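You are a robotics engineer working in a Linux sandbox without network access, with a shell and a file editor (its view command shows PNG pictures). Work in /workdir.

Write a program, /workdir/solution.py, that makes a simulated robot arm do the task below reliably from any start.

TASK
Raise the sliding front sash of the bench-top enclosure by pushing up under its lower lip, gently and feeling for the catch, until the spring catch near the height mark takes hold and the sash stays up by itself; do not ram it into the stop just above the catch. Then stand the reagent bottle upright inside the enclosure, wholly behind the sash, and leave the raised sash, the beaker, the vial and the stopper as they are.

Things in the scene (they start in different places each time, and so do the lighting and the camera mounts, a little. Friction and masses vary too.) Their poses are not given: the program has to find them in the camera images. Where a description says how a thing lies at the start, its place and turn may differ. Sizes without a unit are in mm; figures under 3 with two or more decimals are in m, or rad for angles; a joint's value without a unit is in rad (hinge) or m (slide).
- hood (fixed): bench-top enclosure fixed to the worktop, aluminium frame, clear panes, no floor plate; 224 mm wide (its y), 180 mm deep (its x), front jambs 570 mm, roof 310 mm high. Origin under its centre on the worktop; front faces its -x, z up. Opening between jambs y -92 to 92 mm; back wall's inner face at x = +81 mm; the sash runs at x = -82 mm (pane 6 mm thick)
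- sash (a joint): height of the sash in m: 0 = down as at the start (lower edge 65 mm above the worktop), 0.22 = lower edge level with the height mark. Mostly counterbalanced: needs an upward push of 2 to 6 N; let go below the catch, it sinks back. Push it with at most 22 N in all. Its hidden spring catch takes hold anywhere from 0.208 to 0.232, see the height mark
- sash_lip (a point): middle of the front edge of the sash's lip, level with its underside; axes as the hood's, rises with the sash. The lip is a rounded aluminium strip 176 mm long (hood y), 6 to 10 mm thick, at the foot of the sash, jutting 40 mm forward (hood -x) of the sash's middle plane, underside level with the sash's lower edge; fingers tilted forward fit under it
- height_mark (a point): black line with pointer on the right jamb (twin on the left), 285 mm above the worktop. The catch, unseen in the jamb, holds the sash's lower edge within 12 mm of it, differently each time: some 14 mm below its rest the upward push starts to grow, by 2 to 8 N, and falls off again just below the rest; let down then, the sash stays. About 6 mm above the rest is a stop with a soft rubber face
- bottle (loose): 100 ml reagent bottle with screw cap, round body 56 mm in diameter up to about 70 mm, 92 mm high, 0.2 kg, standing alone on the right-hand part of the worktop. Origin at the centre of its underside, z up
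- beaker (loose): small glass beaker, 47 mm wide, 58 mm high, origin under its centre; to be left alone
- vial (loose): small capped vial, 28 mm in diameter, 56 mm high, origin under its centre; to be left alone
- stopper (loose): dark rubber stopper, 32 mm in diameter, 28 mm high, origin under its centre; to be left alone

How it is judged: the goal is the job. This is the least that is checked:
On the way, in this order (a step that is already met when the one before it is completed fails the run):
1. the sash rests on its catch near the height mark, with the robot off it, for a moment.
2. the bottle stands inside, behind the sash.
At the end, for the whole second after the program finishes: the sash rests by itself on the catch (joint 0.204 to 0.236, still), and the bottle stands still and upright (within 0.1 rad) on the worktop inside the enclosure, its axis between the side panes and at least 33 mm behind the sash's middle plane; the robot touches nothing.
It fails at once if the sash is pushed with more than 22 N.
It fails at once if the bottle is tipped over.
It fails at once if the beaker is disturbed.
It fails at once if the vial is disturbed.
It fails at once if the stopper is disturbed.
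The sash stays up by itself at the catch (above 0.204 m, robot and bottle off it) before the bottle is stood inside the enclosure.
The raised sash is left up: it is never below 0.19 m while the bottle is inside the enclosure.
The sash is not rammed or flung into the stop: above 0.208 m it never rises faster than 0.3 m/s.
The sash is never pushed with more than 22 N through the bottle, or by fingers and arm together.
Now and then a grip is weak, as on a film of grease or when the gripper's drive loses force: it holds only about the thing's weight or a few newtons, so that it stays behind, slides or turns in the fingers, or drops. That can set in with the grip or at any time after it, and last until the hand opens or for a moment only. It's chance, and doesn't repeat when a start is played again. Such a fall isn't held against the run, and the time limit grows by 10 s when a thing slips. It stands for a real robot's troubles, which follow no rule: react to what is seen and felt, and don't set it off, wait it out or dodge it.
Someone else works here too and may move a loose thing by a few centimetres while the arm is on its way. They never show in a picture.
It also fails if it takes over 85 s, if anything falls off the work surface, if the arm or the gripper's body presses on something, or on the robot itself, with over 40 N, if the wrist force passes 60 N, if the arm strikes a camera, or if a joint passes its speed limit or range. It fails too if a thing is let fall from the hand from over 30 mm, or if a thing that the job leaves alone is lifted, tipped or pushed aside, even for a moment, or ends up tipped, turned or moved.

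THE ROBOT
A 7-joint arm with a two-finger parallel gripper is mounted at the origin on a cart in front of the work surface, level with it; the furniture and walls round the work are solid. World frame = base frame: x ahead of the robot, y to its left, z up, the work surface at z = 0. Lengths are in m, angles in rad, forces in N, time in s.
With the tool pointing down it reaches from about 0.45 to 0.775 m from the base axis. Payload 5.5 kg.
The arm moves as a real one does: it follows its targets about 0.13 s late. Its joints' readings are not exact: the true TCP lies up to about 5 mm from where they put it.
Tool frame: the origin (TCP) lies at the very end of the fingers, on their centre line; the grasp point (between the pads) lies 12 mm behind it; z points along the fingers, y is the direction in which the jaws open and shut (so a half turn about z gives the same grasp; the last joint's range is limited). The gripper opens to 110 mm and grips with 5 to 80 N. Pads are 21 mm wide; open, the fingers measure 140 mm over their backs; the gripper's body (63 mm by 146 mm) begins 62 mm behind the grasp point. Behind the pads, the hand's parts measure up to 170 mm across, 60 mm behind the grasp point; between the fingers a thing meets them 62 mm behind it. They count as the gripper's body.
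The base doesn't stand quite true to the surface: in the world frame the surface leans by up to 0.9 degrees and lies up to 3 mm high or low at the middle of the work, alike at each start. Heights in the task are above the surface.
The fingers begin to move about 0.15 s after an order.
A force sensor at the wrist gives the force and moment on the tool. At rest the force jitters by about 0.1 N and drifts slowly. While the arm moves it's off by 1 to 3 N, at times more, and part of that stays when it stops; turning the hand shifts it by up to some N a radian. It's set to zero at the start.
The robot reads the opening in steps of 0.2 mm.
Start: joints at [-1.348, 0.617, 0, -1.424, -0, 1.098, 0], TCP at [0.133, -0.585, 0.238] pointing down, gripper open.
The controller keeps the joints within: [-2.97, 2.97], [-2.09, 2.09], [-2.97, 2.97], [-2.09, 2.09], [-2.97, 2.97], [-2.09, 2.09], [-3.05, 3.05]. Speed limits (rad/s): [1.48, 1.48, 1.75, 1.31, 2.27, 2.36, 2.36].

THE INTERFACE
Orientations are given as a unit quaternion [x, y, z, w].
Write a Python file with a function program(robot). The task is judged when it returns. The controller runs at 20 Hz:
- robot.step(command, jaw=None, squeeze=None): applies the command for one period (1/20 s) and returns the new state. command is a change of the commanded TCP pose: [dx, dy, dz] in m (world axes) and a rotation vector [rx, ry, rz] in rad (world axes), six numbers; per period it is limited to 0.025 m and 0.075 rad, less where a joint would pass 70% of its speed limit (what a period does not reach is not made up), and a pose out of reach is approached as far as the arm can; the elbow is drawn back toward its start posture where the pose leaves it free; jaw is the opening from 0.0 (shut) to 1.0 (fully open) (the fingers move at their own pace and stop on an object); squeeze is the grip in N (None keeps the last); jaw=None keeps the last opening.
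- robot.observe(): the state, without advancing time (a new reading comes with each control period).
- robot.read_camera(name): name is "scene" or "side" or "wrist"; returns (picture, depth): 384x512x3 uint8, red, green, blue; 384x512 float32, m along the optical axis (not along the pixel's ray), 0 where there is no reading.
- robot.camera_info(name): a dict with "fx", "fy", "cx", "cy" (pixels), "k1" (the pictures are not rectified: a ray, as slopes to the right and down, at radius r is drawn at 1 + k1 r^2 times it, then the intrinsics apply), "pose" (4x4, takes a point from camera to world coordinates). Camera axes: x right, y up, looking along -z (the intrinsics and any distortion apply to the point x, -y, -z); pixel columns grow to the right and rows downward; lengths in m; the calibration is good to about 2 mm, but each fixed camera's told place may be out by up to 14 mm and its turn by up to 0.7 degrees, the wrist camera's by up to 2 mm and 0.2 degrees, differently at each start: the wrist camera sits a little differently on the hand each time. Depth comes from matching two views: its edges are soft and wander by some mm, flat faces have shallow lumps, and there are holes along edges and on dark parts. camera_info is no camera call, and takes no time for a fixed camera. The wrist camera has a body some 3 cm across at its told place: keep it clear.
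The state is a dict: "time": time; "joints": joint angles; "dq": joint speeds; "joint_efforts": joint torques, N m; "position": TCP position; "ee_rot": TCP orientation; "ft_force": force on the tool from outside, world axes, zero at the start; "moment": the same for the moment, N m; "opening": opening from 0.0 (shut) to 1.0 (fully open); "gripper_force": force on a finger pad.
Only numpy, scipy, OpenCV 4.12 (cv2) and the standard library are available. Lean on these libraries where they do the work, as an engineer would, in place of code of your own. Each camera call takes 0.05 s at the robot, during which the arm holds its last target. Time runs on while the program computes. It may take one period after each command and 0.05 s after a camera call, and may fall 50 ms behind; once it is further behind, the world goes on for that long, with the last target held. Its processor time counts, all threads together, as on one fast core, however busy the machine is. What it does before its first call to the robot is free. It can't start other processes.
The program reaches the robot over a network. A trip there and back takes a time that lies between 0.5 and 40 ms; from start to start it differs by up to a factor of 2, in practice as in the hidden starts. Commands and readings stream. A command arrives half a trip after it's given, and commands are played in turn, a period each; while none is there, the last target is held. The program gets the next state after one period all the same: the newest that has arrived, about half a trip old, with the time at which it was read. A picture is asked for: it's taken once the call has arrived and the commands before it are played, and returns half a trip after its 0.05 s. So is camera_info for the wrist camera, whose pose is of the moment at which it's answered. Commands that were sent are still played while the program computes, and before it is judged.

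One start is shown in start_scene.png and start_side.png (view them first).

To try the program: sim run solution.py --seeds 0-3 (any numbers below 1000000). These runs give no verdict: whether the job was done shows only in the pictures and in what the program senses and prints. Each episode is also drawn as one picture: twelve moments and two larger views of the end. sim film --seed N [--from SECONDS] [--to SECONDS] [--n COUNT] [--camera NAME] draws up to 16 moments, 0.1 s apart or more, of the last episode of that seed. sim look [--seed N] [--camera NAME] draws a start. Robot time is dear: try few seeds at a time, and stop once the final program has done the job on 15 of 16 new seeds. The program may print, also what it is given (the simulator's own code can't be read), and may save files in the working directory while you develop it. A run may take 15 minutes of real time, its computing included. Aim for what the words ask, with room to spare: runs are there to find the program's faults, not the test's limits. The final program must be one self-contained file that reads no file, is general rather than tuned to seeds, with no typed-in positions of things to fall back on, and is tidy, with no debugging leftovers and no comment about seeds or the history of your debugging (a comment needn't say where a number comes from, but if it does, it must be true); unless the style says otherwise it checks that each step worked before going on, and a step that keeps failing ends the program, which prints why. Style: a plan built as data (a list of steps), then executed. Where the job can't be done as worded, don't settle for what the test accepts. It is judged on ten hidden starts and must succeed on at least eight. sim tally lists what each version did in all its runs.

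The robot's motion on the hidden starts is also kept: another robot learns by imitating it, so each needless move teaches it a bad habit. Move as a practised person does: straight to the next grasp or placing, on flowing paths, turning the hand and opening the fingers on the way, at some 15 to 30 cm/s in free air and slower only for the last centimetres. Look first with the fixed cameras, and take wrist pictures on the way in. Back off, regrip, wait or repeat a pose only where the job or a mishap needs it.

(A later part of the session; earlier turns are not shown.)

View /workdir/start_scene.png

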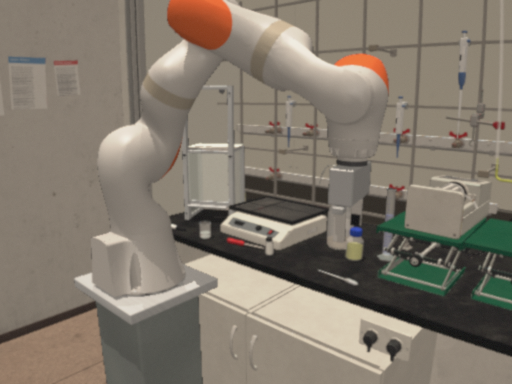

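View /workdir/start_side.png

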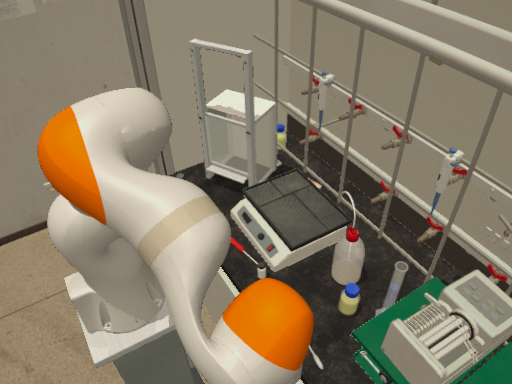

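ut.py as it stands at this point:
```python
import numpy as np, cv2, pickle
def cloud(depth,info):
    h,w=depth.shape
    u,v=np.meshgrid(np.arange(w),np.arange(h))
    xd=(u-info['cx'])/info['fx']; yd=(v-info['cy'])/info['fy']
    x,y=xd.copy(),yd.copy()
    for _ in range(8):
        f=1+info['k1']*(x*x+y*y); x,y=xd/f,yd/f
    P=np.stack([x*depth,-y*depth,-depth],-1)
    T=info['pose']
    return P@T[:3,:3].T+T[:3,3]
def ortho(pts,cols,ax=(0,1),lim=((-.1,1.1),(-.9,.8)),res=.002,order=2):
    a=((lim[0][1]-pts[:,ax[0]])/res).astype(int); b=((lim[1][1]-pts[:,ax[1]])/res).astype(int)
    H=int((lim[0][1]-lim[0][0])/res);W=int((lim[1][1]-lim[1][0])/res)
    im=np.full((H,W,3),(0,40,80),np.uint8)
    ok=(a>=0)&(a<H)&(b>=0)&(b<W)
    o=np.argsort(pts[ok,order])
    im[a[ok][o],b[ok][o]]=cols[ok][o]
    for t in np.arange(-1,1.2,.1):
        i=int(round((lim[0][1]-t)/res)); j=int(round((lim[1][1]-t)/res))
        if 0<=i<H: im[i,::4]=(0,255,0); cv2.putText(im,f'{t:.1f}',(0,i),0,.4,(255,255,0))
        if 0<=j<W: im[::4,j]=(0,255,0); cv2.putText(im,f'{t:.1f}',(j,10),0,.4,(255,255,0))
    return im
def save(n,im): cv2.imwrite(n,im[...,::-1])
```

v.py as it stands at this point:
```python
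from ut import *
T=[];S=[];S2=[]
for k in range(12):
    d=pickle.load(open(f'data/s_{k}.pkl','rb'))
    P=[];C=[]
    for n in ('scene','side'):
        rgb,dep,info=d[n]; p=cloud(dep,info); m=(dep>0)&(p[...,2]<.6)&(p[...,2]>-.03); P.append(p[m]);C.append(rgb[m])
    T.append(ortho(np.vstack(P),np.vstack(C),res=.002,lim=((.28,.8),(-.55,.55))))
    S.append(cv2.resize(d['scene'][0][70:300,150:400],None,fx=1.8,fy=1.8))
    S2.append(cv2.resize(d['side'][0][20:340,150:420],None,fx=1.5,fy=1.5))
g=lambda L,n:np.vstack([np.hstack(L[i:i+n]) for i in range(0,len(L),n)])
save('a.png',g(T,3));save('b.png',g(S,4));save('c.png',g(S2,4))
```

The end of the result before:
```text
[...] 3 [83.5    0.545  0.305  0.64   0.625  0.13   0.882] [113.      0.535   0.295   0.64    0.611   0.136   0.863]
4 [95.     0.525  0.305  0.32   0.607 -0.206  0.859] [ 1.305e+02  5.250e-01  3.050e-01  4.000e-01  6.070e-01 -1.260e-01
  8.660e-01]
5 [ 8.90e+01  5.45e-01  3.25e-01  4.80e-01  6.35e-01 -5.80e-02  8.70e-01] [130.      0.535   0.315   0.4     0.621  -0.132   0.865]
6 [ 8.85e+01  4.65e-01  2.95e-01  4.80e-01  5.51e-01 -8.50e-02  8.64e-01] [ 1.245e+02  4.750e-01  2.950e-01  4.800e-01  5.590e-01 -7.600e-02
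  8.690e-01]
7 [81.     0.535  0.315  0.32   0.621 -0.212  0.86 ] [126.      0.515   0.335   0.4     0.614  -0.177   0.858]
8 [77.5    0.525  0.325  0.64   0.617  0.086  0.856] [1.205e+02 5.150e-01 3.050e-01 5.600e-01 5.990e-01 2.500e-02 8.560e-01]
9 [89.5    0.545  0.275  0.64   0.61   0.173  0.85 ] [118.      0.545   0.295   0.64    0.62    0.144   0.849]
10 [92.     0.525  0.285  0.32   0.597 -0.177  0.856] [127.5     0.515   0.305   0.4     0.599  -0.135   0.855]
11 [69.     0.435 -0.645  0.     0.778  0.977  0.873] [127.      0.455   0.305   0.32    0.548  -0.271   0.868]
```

```bash
cd /workdir; cat > probe1.py <<'E'
import numpy as np, pickle
from scipy.spatial.transform import Rotation as Ro
def ori(az,th):
    return Ro.from_euler('ZY',[az,np.pi-th])
def program(robot):
    log=[];pics=[]
    s=robot.observe(); p=s['position'].copy(); R=Ro.from_quat(s['ee_rot'])
    st=dict(p=p,R=R)
    def go(f,T,jaw=None):
        n=int(T*20)
        for i in range(1,n+1):
            u=i/n; u=u*u*(3-2*u)
            p,R=f(u)
            c=np.r_[p-st['p'],(R*st['R'].inv()).as_rotvec()]
            s=robot.step(c,jaw=jaw); st.update(p=p,R=R); log.append((p,R.as_quat(),s))
    def hold(T): go(lambda u:(st['p'],st['R']),T)
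    def pic():
        d={n:(*robot.read_camera(n),robot.camera_info(n)) for n in ('wrist','side','scene')}; d['state']=robot.observe(); pics.append(d)
    # wrist in cylinder coords (bearing,r,z), lean vector (radial, tangential)
    def pose(v):
        b,r,z,az,th=v
        R=ori(b+az,th); w=np.array([r*np.cos(b),r*np.sin(b),z])
        return w+.284*R.apply([0,0,1]),R
    cur=[np.array([-1.348,.6,.5215,0,0])]
    def to(v,T,jaw=None):
        a=cur[0]; v=np.array(v); go(lambda u:pose(a+(v-a)*u),T,jaw); cur[0]=v
    to([-.9,.44,.40,.9,.5],3); hold(.6); pic()
    to([-.1,.44,.36,1.0,.8],3,0.); hold(1.5); pic()
    to([-.05,.43,.30,1.0,.8],1); hold(.5); pic()
    to([-.1,.44,.38,1.0,.8],1.)
    to([-.1,.44,.38,0.1,.8],3); hold(2); pic()
    to([-.1,.44,.38,-1.,.8],4); hold(1); pic()
    pickle.dump((log,pics),open('data/p1.pkl','wb'))
E
sim run probe1.py --seeds 0; python3 - <<'E'
import pickle,numpy as np
from scipy.spatial.transform import Rotation as Ro
np.set_printoptions(precision=3,suppress=True,linewidth=200)
log,pics=pickle.load(open('/workdir/data/p1.pkl','rb'))
for p,q,s in log[::8]: print(round(s['time'],2),s['joints'],(s['position']-p)*1000,round((Ro.from_quat(q).inv()*Ro.from_quat(s['ee_rot'])).magnitude(),3),s['ft_force'])
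E
```

```text
seed 0: stopped at 9.52 s: the force at the wrist passed 60 N (9.52 s)
  peaks (forces smoothed over 0.04 s; joint_speed as a share of its limit): {'wrist_N': 71.97, 'joint_speed': 0.23}
seed 0 drawn, picture: /workdir/pics/film_13_0.png
1 run
Traceback (most recent call last):
  File "<stdin>", line 4, in <module>
FileNotFoundError: [Errno 2] No such file or directory: '/workdir/data/p1.pkl'
```

View /workdir/pics/film_13_0.png

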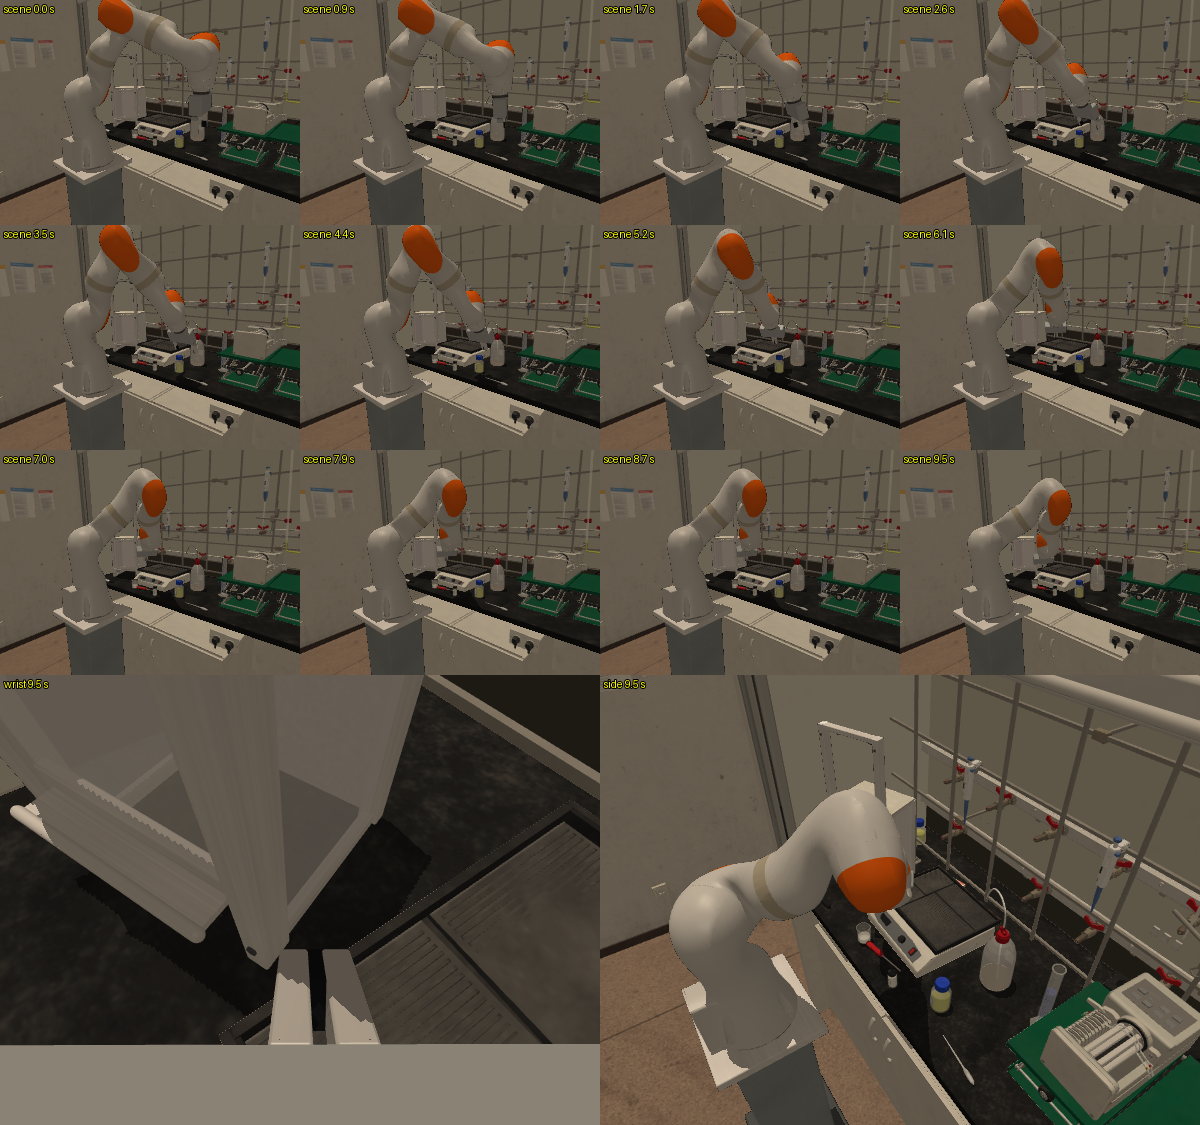

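```bash
cd /workdir; python3 - <<'E'
s=open('probe1.py').read()
a=s.index("    to([-.9")
s=s[:a]+'''    def sv(): pickle.dump((log,pics),open('data/p1.pkl','wb'))
    to([-.9,.44,.42,.9,.5],2.5); hold(.6); pic()
    to([-.15,.44,.39,1.0,.8],2.5,0.); hold(1.5); pic(); sv()
    to([-.1,.44,.39,0.1,.8],2.5); hold(2); pic(); sv()
    to([.1,.44,.39,-.6,.8],3); hold(1); pic(); sv()
    to([.1,.44,.39,-1.2,.8],2,1.); hold(1); pic(); sv()
'''
open('probe1.py','w').write(s)
E
sim run probe1.py --seeds 0; python3 - <<'E'
import pickle,numpy as np
from scipy.spatial.transform import Rotation as Ro
np.set_printoptions(precision=3,suppress=True,linewidth=200)
log,pics=pickle.load(open('/workdir/data/p1.pkl','rb'))
for p,q,s in log[::8]: print(round(s['time'],2),s['joints'],(s['position']-p)*1000,round((Ro.from_quat(q).inv()*Ro.from_quat(s['ee_rot'])).magnitude(),3),s['ft_force'])
E
```

```text
seed 0: ran (21.22 s, 0.25 s of it while the program computed)
  peaks (forces smoothed over 0.04 s; joint_speed as a share of its limit): {'wrist_N': 0.82, 'joint_speed': 0.37}
seed 0 drawn, picture: /workdir/pics/film_14_0.png
1 run
0.04 [-1.348  0.617  0.    -1.424  0.     1.098  0.   ] [-0.257 -0.104  0.125] 0.002 [ 0.078 -0.053  0.073]
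0.44 [-1.338  0.608  0.015 -1.452 -0.009  1.059 -0.034] [-11.249  -3.721   3.973] 0.059 [-0.475 -0.689  0.828]
0.84 [-1.31   0.577  0.071 -1.551 -0.027  0.918 -0.154] [-21.128  -9.547   6.002] 0.103 [-1.137 -1.108  0.14 ]
1.24 [-1.29   0.544  0.172 -1.683 -0.022  0.728 -0.349] [-25.807 -17.987   5.715] 0.121 [-2.184  0.739 -0.609]
1.64 [-1.31   0.526  0.327 -1.816  0.029  0.548 -0.601] [-22.252 -24.63    4.066] 0.114 [-0.342 -0.112  2.04 ]
2.04 [-1.375  0.539  0.516 -1.925  0.093  0.424 -0.849] [-12.999 -22.204   2.082] 0.082 [ 0.201  0.105 -1.239]
2.44 [-1.431  0.566  0.65  -1.988  0.123  0.366 -0.996] [-3.354 -7.564  0.492] 0.026 [-1.463  0.651 -1.712]
2.84 [-1.436  0.57   0.667 -1.998  0.134  0.358 -1.026] [-0.039 -0.012 -0.018] 0.0 [-1.59  -0.997 -0.921]
3.45 [-1.436  0.571  0.667 -1.998  0.134  0.358 -1.026] [-3.05  -2.941 -0.118] 0.008 [-2.268 -1.331 -0.556]
3.85 [-1.399  0.584  0.69  -1.999  0.146  0.343 -1.048] [-15.426 -17.734  -0.683] 0.046 [-1.036 -1.864 -0.447]
4.25 [-1.317  0.621  0.756 -2.     0.152  0.308 -1.085] [-18.739 -30.582  -1.357] 0.069 [-1.586 -3.21   0.226]
4.65 [-1.206  0.677  0.842 -2.002  0.147  0.265 -1.124] [-13.55  -37.941  -1.948] 0.076 [-0.432 -1.928 -1.706]
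5.05 [-1.086  0.741  0.924 -2.004  0.13   0.225 -1.157] [ -5.079 -35.999  -2.076] 0.068 [-1.285 -2.233 -1.829]
5.45 [-0.982  0.795  0.984 -2.006  0.115  0.197 -1.185] [  0.384 -23.796  -1.491] 0.044 [-2.065 -1.535 -0.572]
5.85 [-0.928  0.823  1.013 -2.006  0.108  0.184 -1.201] [ 0.222 -3.101 -0.212] 0.006 [-1.283 -1.163 -1.394]
6.25 [-0.924  0.825  1.014 -2.006  0.108  0.183 -1.202] [-0.022  0.027 -0.019] 0.0 [-1.475 -1.782 -1.302]
6.65 [-0.924  0.825  1.014 -2.006  0.108  0.183 -1.202] [-0.023  0.019 -0.019] 0.0 [-1.456 -1.795 -1.395]
7.05 [-0.924  0.825  1.014 -2.006  0.108  0.183 -1.202] [-0.012  0.005 -0.011] 0.0 [-1.413 -1.819 -1.284]
7.72 [-0.924  0.825  1.014 -2.006  0.109  0.182 -1.202] [-1.239  0.865 -0.032] 0.008 [-1.481 -1.494 -1.443]
8.12 [-0.906  0.809  0.991 -2.006  0.132  0.142 -1.17 ] [-6.235  5.179 -0.045] 0.043 [-2.111 -1.208 -0.722]
8.52 [-0.858  0.769  0.93  -2.006  0.187  0.048 -1.092] [-7.85   9.198 -0.156] 0.065 [-2.327 -0.389 -1.01 ]
8.92 [-0.777  0.713  0.827 -2.006  0.251 -0.06  -0.967] [-6.212 11.606 -0.27 ] 0.072 [-2.123 -1.209 -0.153]
9.32 [-0.657  0.649  0.678 -2.006  0.316 -0.15  -0.818] [-3.187 11.157 -0.38 ] 0.064 [-1.312 -1.089 -1.516]
9.72 [-0.517  0.597  0.508 -2.006  0.37  -0.201 -0.681] [-0.811  7.487 -0.275] 0.042 [-2.186 -1.32  -1.909]
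10.12 [-0.418  0.572  0.389 -2.006  0.377 -0.215 -0.581] [-0.043  1.053 -0.05 ] 0.006 [-0.906 -0.679 -1.403]
10.52 [-0.39   0.566  0.355 -2.006  0.332 -0.212 -0.521] [-0.011  0.035 -0.006] 0.0 [-1.23  -0.68  -1.069]
10.92 [-0.389  0.566  0.354 -2.006  0.331 -0.212 -0.519] [-0.014  0.014 -0.023] 0.0 [-1.194 -0.752 -0.972]
11.32 [-0.389  0.566  0.354 -2.006  0.331 -0.212 -0.519] [-0.016  0.026 -0.011] 0.0 [-1.294 -0.786 -1.043]
11.72 [-0.389  0.566  0.354 -2.006  0.331 -0.211 -0.519] [-0.01   0.02   0.002] 0.0 [-1.273 -0.739 -1.036]
12.38 [-0.39   0.566  0.354 -2.006  0.331 -0.212 -0.519] [-0.032  0.009 -0.013] 0.0 [-1.219 -0.667 -1.133]
12.78 [-0.346  0.559  0.307 -2.006  0.312 -0.212 -0.468] [-0.199  0.375 -0.057] 0.015 [-1.17  -0.43  -1.269]
13.18 [-0.232  0.547  0.195 -2.006  0.353 -0.219 -0.414] [ 0.081  0.743 -0.153] 0.027 [-1.305 -0.632 -0.661]
13.57 [-0.06   0.539  0.027 -2.006  0.442 -0.221 -0.36 ] [ 0.882  0.861 -0.224] 0.033 [-1.336 -0.681 -1.436]
13.97 [ 0.148  0.546 -0.18  -2.006  0.558 -0.209 -0.309] [ 1.807  0.699 -0.311] 0.035 [-2.322 -0.401  0.467]
14.38 [ 0.364  0.574 -0.398 -2.006  0.677 -0.176 -0.255] [ 2.425  0.429 -0.382] 0.032 [-0.801 -1.269 -0.855]
14.78 [ 0.556  0.623 -0.599 -2.006  0.747 -0.124 -0.17 ] [ 2.265  0.211 -0.309] 0.024 [-0.721 -0.594 -0.402]
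15.18 [ 0.677  0.67  -0.732 -2.006  0.745 -0.076 -0.063] [ 1.148  0.107 -0.115] 0.011 [-1.236 -0.334 -0.911]
15.57 [ 0.712  0.687 -0.773 -2.006  0.668 -0.059  0.045] [ 0.016  0.059 -0.011] 0.0 [-1.058 -0.86  -1.08 ]
15.97 [ 0.719  0.691 -0.782 -2.006  0.584 -0.055  0.133] [-0.034  0.015 -0.022] 0.0 [-0.963 -0.575 -1.224]
16.69 [ 0.725  0.695 -0.791 -2.006  0.495 -0.052  0.225] [ 0.078  0.211 -0.02 ] 0.001 [-1.041 -0.498 -1.206]
17.09 [ 0.759  0.718 -0.839 -2.006  0.472 -0.029  0.297] [ 3.937  6.369 -0.111] 0.037 [-0.412 -0.451 -0.168]
17.49 [ 0.844  0.793 -0.966 -2.006  0.477  0.051  0.442] [ 7.692  9.242 -0.316] 0.059 [-0.209  0.037 -2.355]
17.89 [ 0.918  0.884 -1.09  -2.006  0.467  0.166  0.628] [ 9.556  8.072 -0.293] 0.062 [ 0.341  1.378 -1.301]
18.29 [ 0.957  0.949 -1.164 -2.006  0.422  0.274  0.811] [ 7.565  4.67  -0.135] 0.044 [ 0.506 -0.878 -0.743]
18.69 [ 0.966  0.966 -1.182 -2.006  0.359  0.329  0.938] [ 1.105  0.614 -0.022] 0.006 [-0.582 -0.195 -1.392]
19.09 [ 0.965  0.964 -1.18  -2.006  0.343  0.331  0.956] [-0.009  0.006 -0.008] 0.0 [-0.232 -0.468 -1.334]
19.49 [ 0.965  0.964 -1.18  -2.006  0.343  0.331  0.956] [-0.02   0.003 -0.01 ] 0.0 [-0.108 -0.495 -1.315]
```

```bash
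cd /workdir; cat > kin.py <<'E'
import numpy as np
from scipy.spatial.transform import Rotation as Ro
Q0=np.array([-1.348,0.617,0,-1.424,0,1.098,0])
AX=np.array([[0,0,1],[0,1,0],[0,0,1],[0,-1,0],[0,0,1],[0,1,0],[0,0,1.]])
LN=[.36,0,.42,0,.4,0,.284]
LIM=np.array([2.97,2.09,2.97,2.09,2.97,2.09,3.05]); VM=np.array([1.48,1.48,1.75,1.31,2.27,2.36,2.36])
def fk(q):
    R=np.eye(3);p=np.zeros(3);P=[];Z=[]
    for a,l,t in zip(AX,LN,q):
        P.append(p);Z.append(R@a);R=R@Ro.from_rotvec(a*t).as_matrix();p=p+R[:,2]*l
    P=np.array(P);Z=np.array(Z)
    return p,R,np.vstack([np.cross(Z,p-P).T,Z.T]),P
def ik(q,p,R,k=.1,it=4):
    for i in range(it+1):
        pp,RR,J,_=fk(q); e=np.r_[p-pp,Ro.from_matrix(R@RR.T).as_rotvec()]
        Ji=J.T@np.linalg.inv(J@J.T+1e-6*np.eye(6))
        q=np.clip(q+Ji@e+(k*(np.eye(7)-Ji@J)@(Q0-q) if i<it else 0),-LIM,LIM)
    return q
E
cat > v.py <<'E'
from ut import *; from kin import *
np.set_printoptions(precision=3,suppress=True,linewidth=200)
log,pics=pickle.load(open('data/p1.pkl','rb'))
for i in (0,100,200,300): print(fk(log[i][2]['joints'])[0]-log[i][2]['position'])
for k in (.01,.02,.04,.06,.1,.2):
    q=Q0.copy();Q=[]
    for p,qq,s in log: q=ik(q,p,Ro.from_quat(qq).as_matrix(),k);Q.append(q)
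    Q=np.array(Q);M=np.array([s['joints'] for _,_,s in log])
    print(k,np.abs(Q[:-3]-M[3:]).max(0))
ims=[]
for d in pics:
    rgb,dep,info=d['wrist']
    c=cv2.applyColorMap(np.clip((dep-.05)/.6*255,0,255).astype(np.uint8),cv2.COLORMAP_TURBO); c[dep==0]=0
    ims.append(np.hstack([rgb,c[...,::-1],d['side'][0]]))
    s=d['state'];R=Ro.from_quat(s['ee_rot']).as_matrix(); print(R.T@(info['pose'][:3,3]-s['position']),(R.T@info['pose'][:3,:3]).ravel(),dep[dep>0].min())
save('a.png',np.vstack(ims))
# hand shape in tool frame
P=[];C=[]
for d in pics+[pickle.load(open('data/s_0.pkl','rb'))]:
    s=d['state'];R=Ro.from_quat(s['ee_rot']).as_matrix()
    for n in ('wrist','side','scene'):
        rgb,dep,info=d[n]; p=(cloud(dep,info)[dep>0]-s['position'])@R; m=(abs(p[:,0])<.13)&(abs(p[:,1])<.13)&(p[:,2]<.01)&(p[:,2]>-.42)
        P.append(p[m]);C.append(rgb[dep>0][m])
P=np.vstack(P);C=np.vstack(C)
save('b.png',np.hstack([ortho(P*[1,1,-1],C,(2,a),((-.02,.42),(-.15,.15)),.0005,1-a) for a in (0,1)]))
E
python3 v.py
```

View /workdir/a.png

View /workdir/b.png

```text
[ 0. -0. -0.]
[ 0.  0. -0.]
[ 0.  0. -0.]
[ 0. -0. -0.]
0.01 [0.13  0.079 0.163 0.004 0.569 0.019 0.559]
0.02 [0.138 0.083 0.172 0.004 0.59  0.02  0.585]
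0.04 [0.14  0.083 0.176 0.004 0.604 0.02  0.605]
0.06 [0.141 0.083 0.176 0.004 0.612 0.02  0.614]
0.1 [0.141 0.085 0.176 0.004 0.62  0.021 0.622]
0.2 [0.14  0.086 0.176 0.004 0.626 0.021 0.627]
[-0.071  0.006 -0.138] [-0.001 -0.961 -0.278 -1.     0.001 -0.001  0.001  0.278 -0.961] 0.051729925
[-0.071  0.006 -0.138] [-0.001 -0.961 -0.278 -1.     0.001 -0.001  0.001  0.278 -0.961] 0.05161629
[-0.071  0.006 -0.138] [-0.001 -0.961 -0.278 -1.     0.001 -0.001  0.001  0.278 -0.961] 0.05159968
[-0.071  0.006 -0.138] [-0.001 -0.961 -0.278 -1.     0.001 -0.001  0.001  0.278 -0.961] 0.05177488
[-0.071  0.006 -0.138] [-0.001 -0.961 -0.278 -1.     0.001 -0.001  0.001  0.278 -0.961] 0.05181027
```

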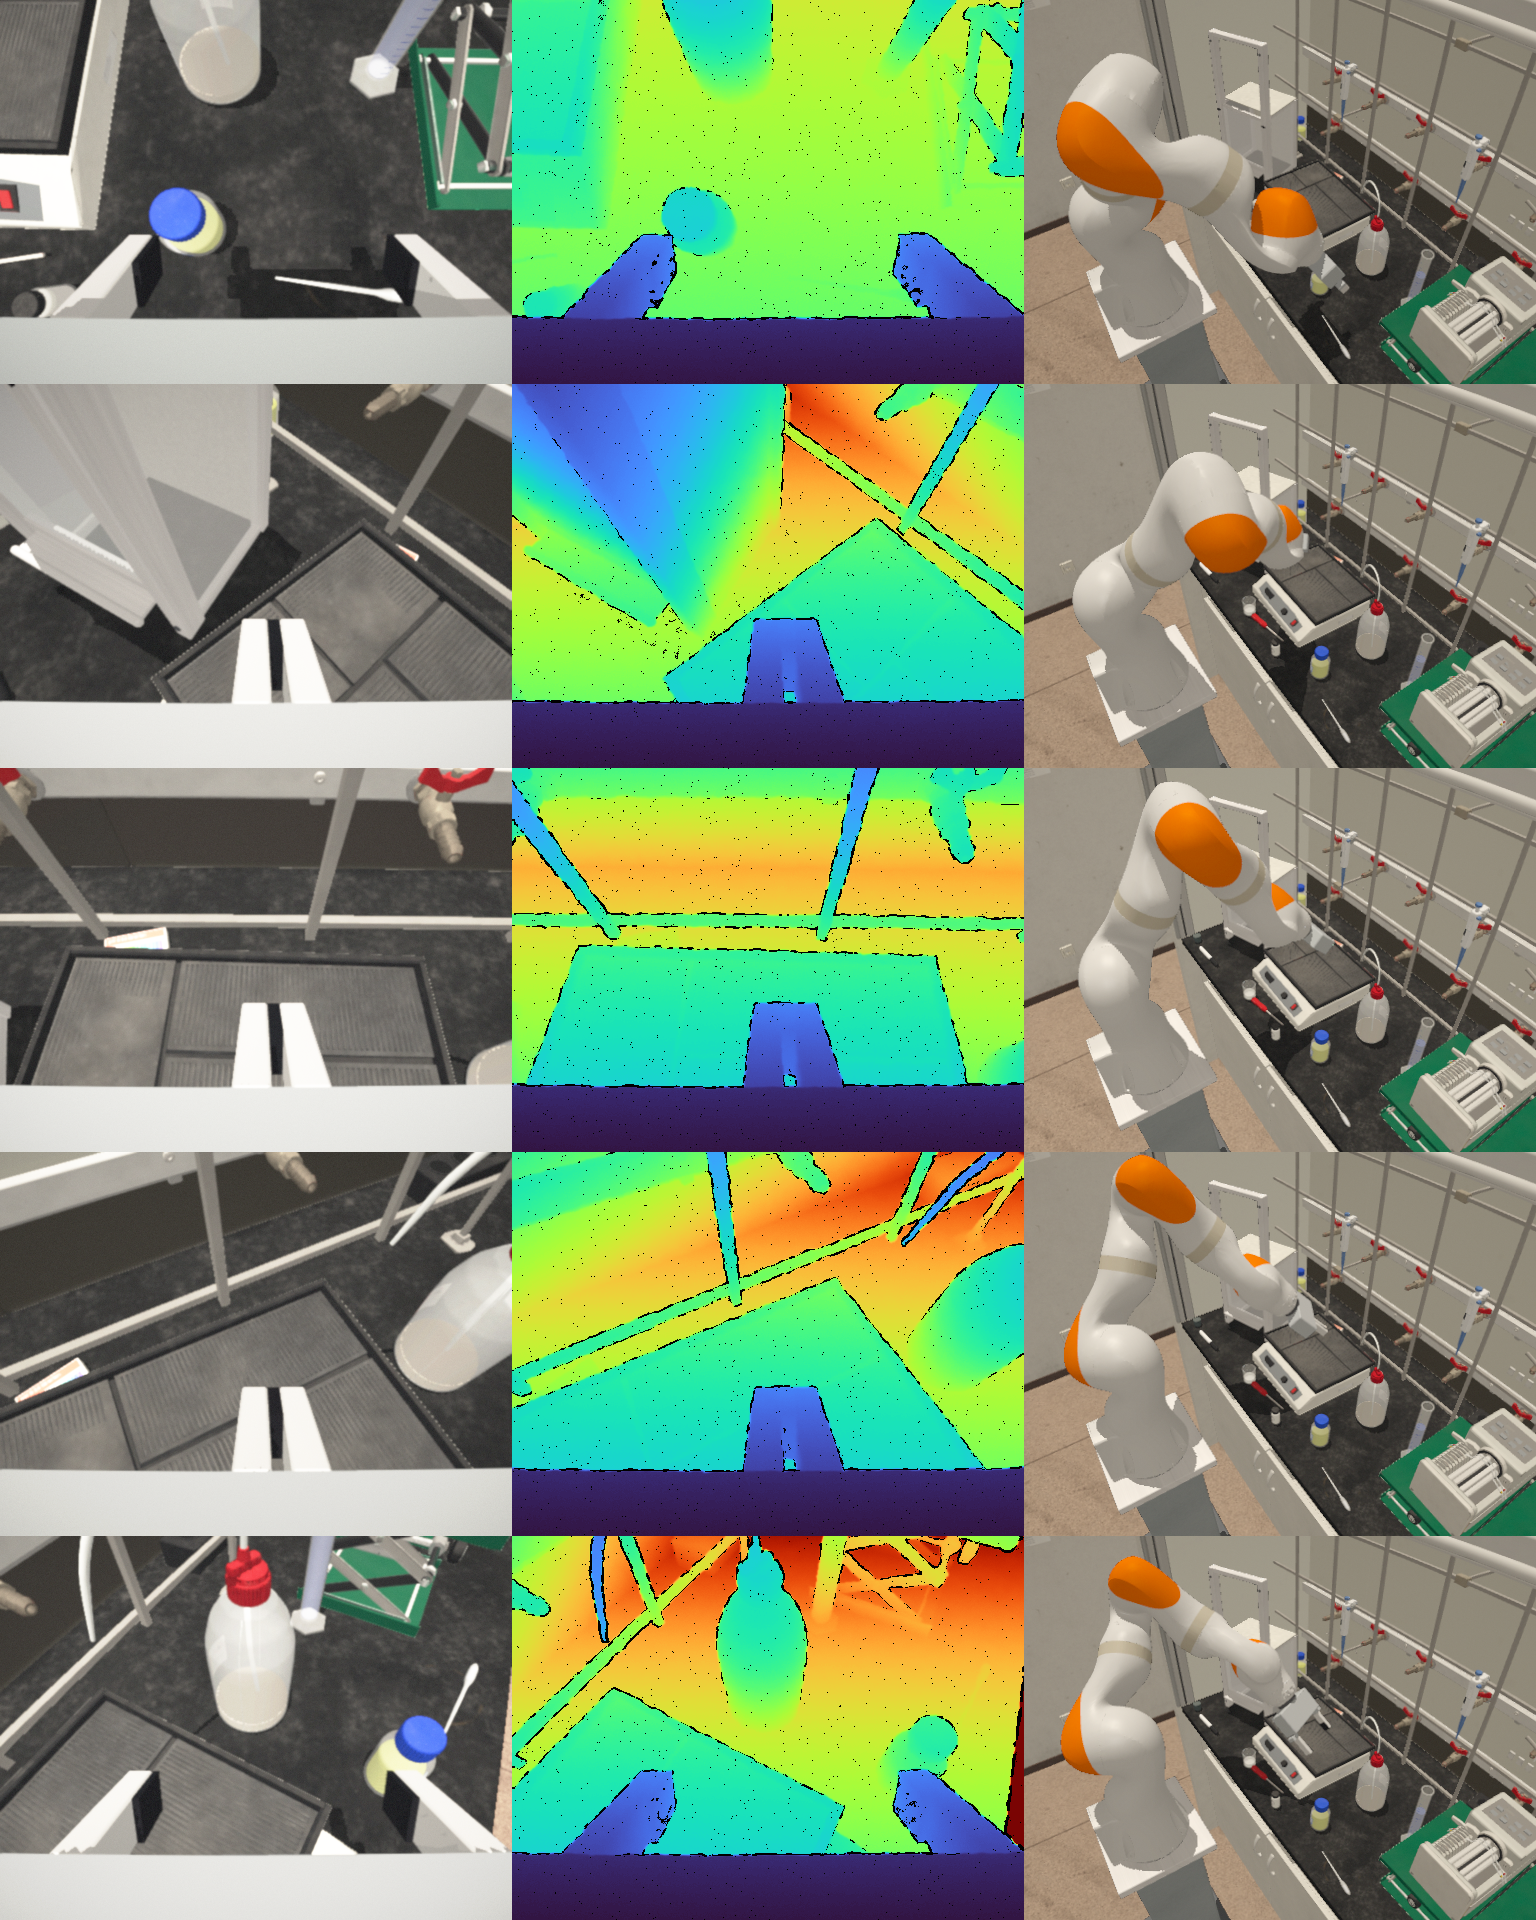

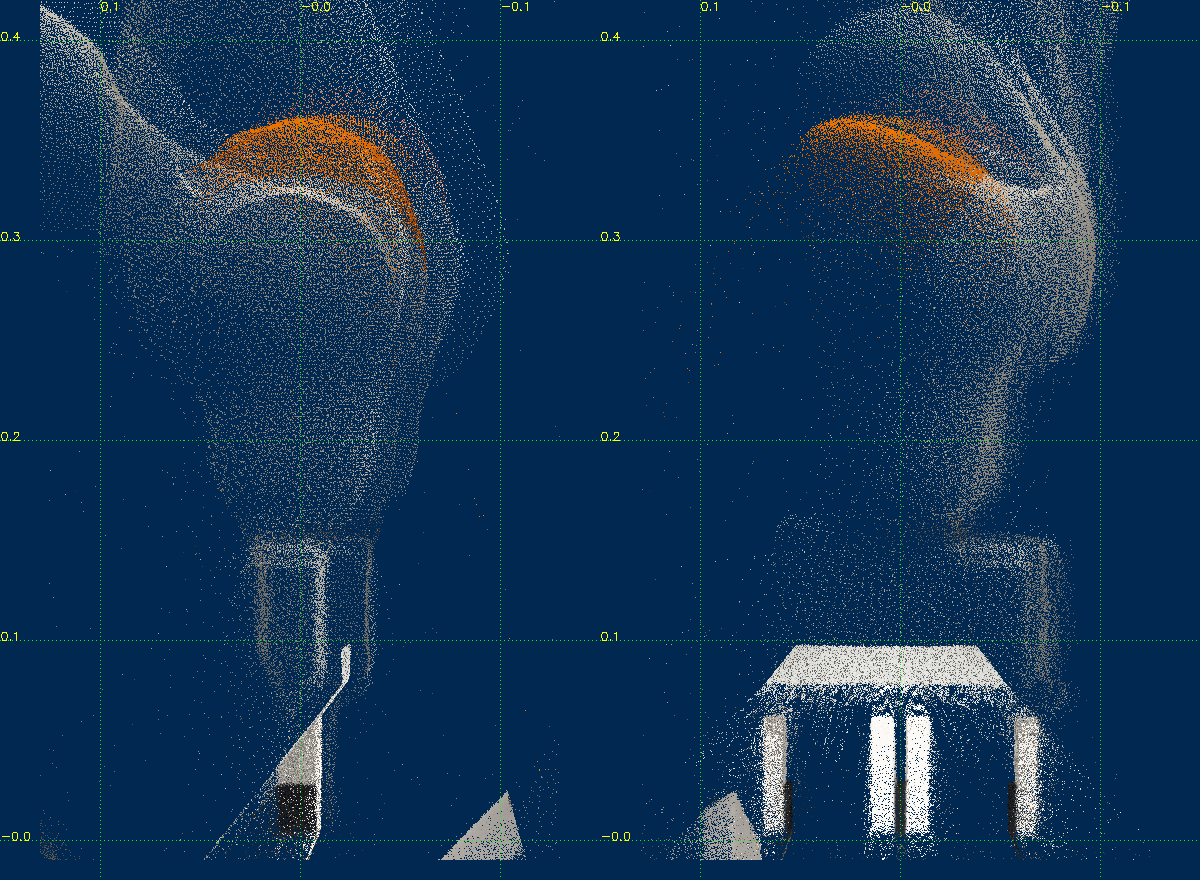

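```bash
cd /workdir; cat > v.py <<'E'
from ut import *; from kin import *
np.set_printoptions(precision=4,suppress=True,linewidth=200)
log,pics=pickle.load(open('data/p1.pkl','rb'))
def smooth(dep):
    k=np.ones((3,3),np.uint8); hi=cv2.dilate(dep,k); lo=cv2.erode(np.where(dep>0,dep,9).astype(np.float32),k)
    return (dep>0)&(hi-lo<.025*dep)
for d in pics:
    rgb,dep,info=d['wrist']; p=cloud(dep,info)[smooth(dep)]; t=p[(abs(p[:,2])<.012)&(p[:,0]>.33)]
    for _ in range(4):
        A=np.c_[t[:,:2]-[.5,0],np.ones(len(t))]; c=np.linalg.lstsq(A,t[:,2])[0]; r=A@c-t[:,2]; t=t[abs(r)<2*r.std()]
    print(c,r.std(),t.mean(0))
rgb,dep,info=pics[1]['wrist']; m=smooth(dep); p=cloud(dep,info)[m]; C=rgb[m]
f=p[(p[:,2]>.1)&(p[:,2]<.3)&(p[:,1]>.24)&(p[:,0]<.545)]
yaw=.33;c,s=np.cos(yaw),np.sin(yaw);R=np.array([[c,-s,0],[s,c,0],[0,0,1]])
h=(p-[.6,.32,0])@R
m=(h[:,2]>.02)&(abs(h[:,1])<.135)
a=ortho(h[m],np.clip(C[m]*1.3,0,255),(0,1),((-.15,.11),(-.15,.15)),.0004)
m=(abs(h[:,1])<.07)
b=ortho(h[m],np.clip(C[m]*1.3+60,0,255),(2,0),((-.01,.25),(-.15,.1)),.0004,1)
save('a.png',np.hstack([a,b]))
d=pickle.load(open('data/s_0.pkl','rb'));P=[];C=[]
for n in ('scene','side'):
    rgb,dep,info=d[n]; p=cloud(dep,info); m=smooth(dep)&(p[...,2]<.8)&(p[...,2]>.02); P.append(p[m]);C.append(cv2.applyColorMap(np.clip(p[m][:,2]/.35*255,0,255).astype(np.uint8),cv2.COLORMAP_TURBO)[:,0,::-1])
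save('b.png',cv2.resize(ortho(np.vstack(P),np.vstack(C),lim=((-.4,1.),(-.8,1.)),res=.004),None,fx=3,fy=3,interpolation=0))
E
python3 v.py
```

View /workdir/a.png

View /workdir/b.png

```text
[ 0.0038  0.0088 -0.0005] 0.000664245604094682 [ 0.5043 -0.3544 -0.0036]
[ 0.0047  0.0087 -0.0008] 0.0006458067800983826 [0.642  0.2303 0.0018]
[0.0074 0.0102 0.    ] 0.000641907241155549 [ 0.833  -0.0624  0.0019]
[ 0.0085  0.0129 -0.    ] 0.0006646371760750078 [ 0.7941 -0.2091 -0.0003]
[ 0.0085  0.0128 -0.    ] 0.0006795420058092686 [ 0.5785 -0.3773 -0.0042]
```

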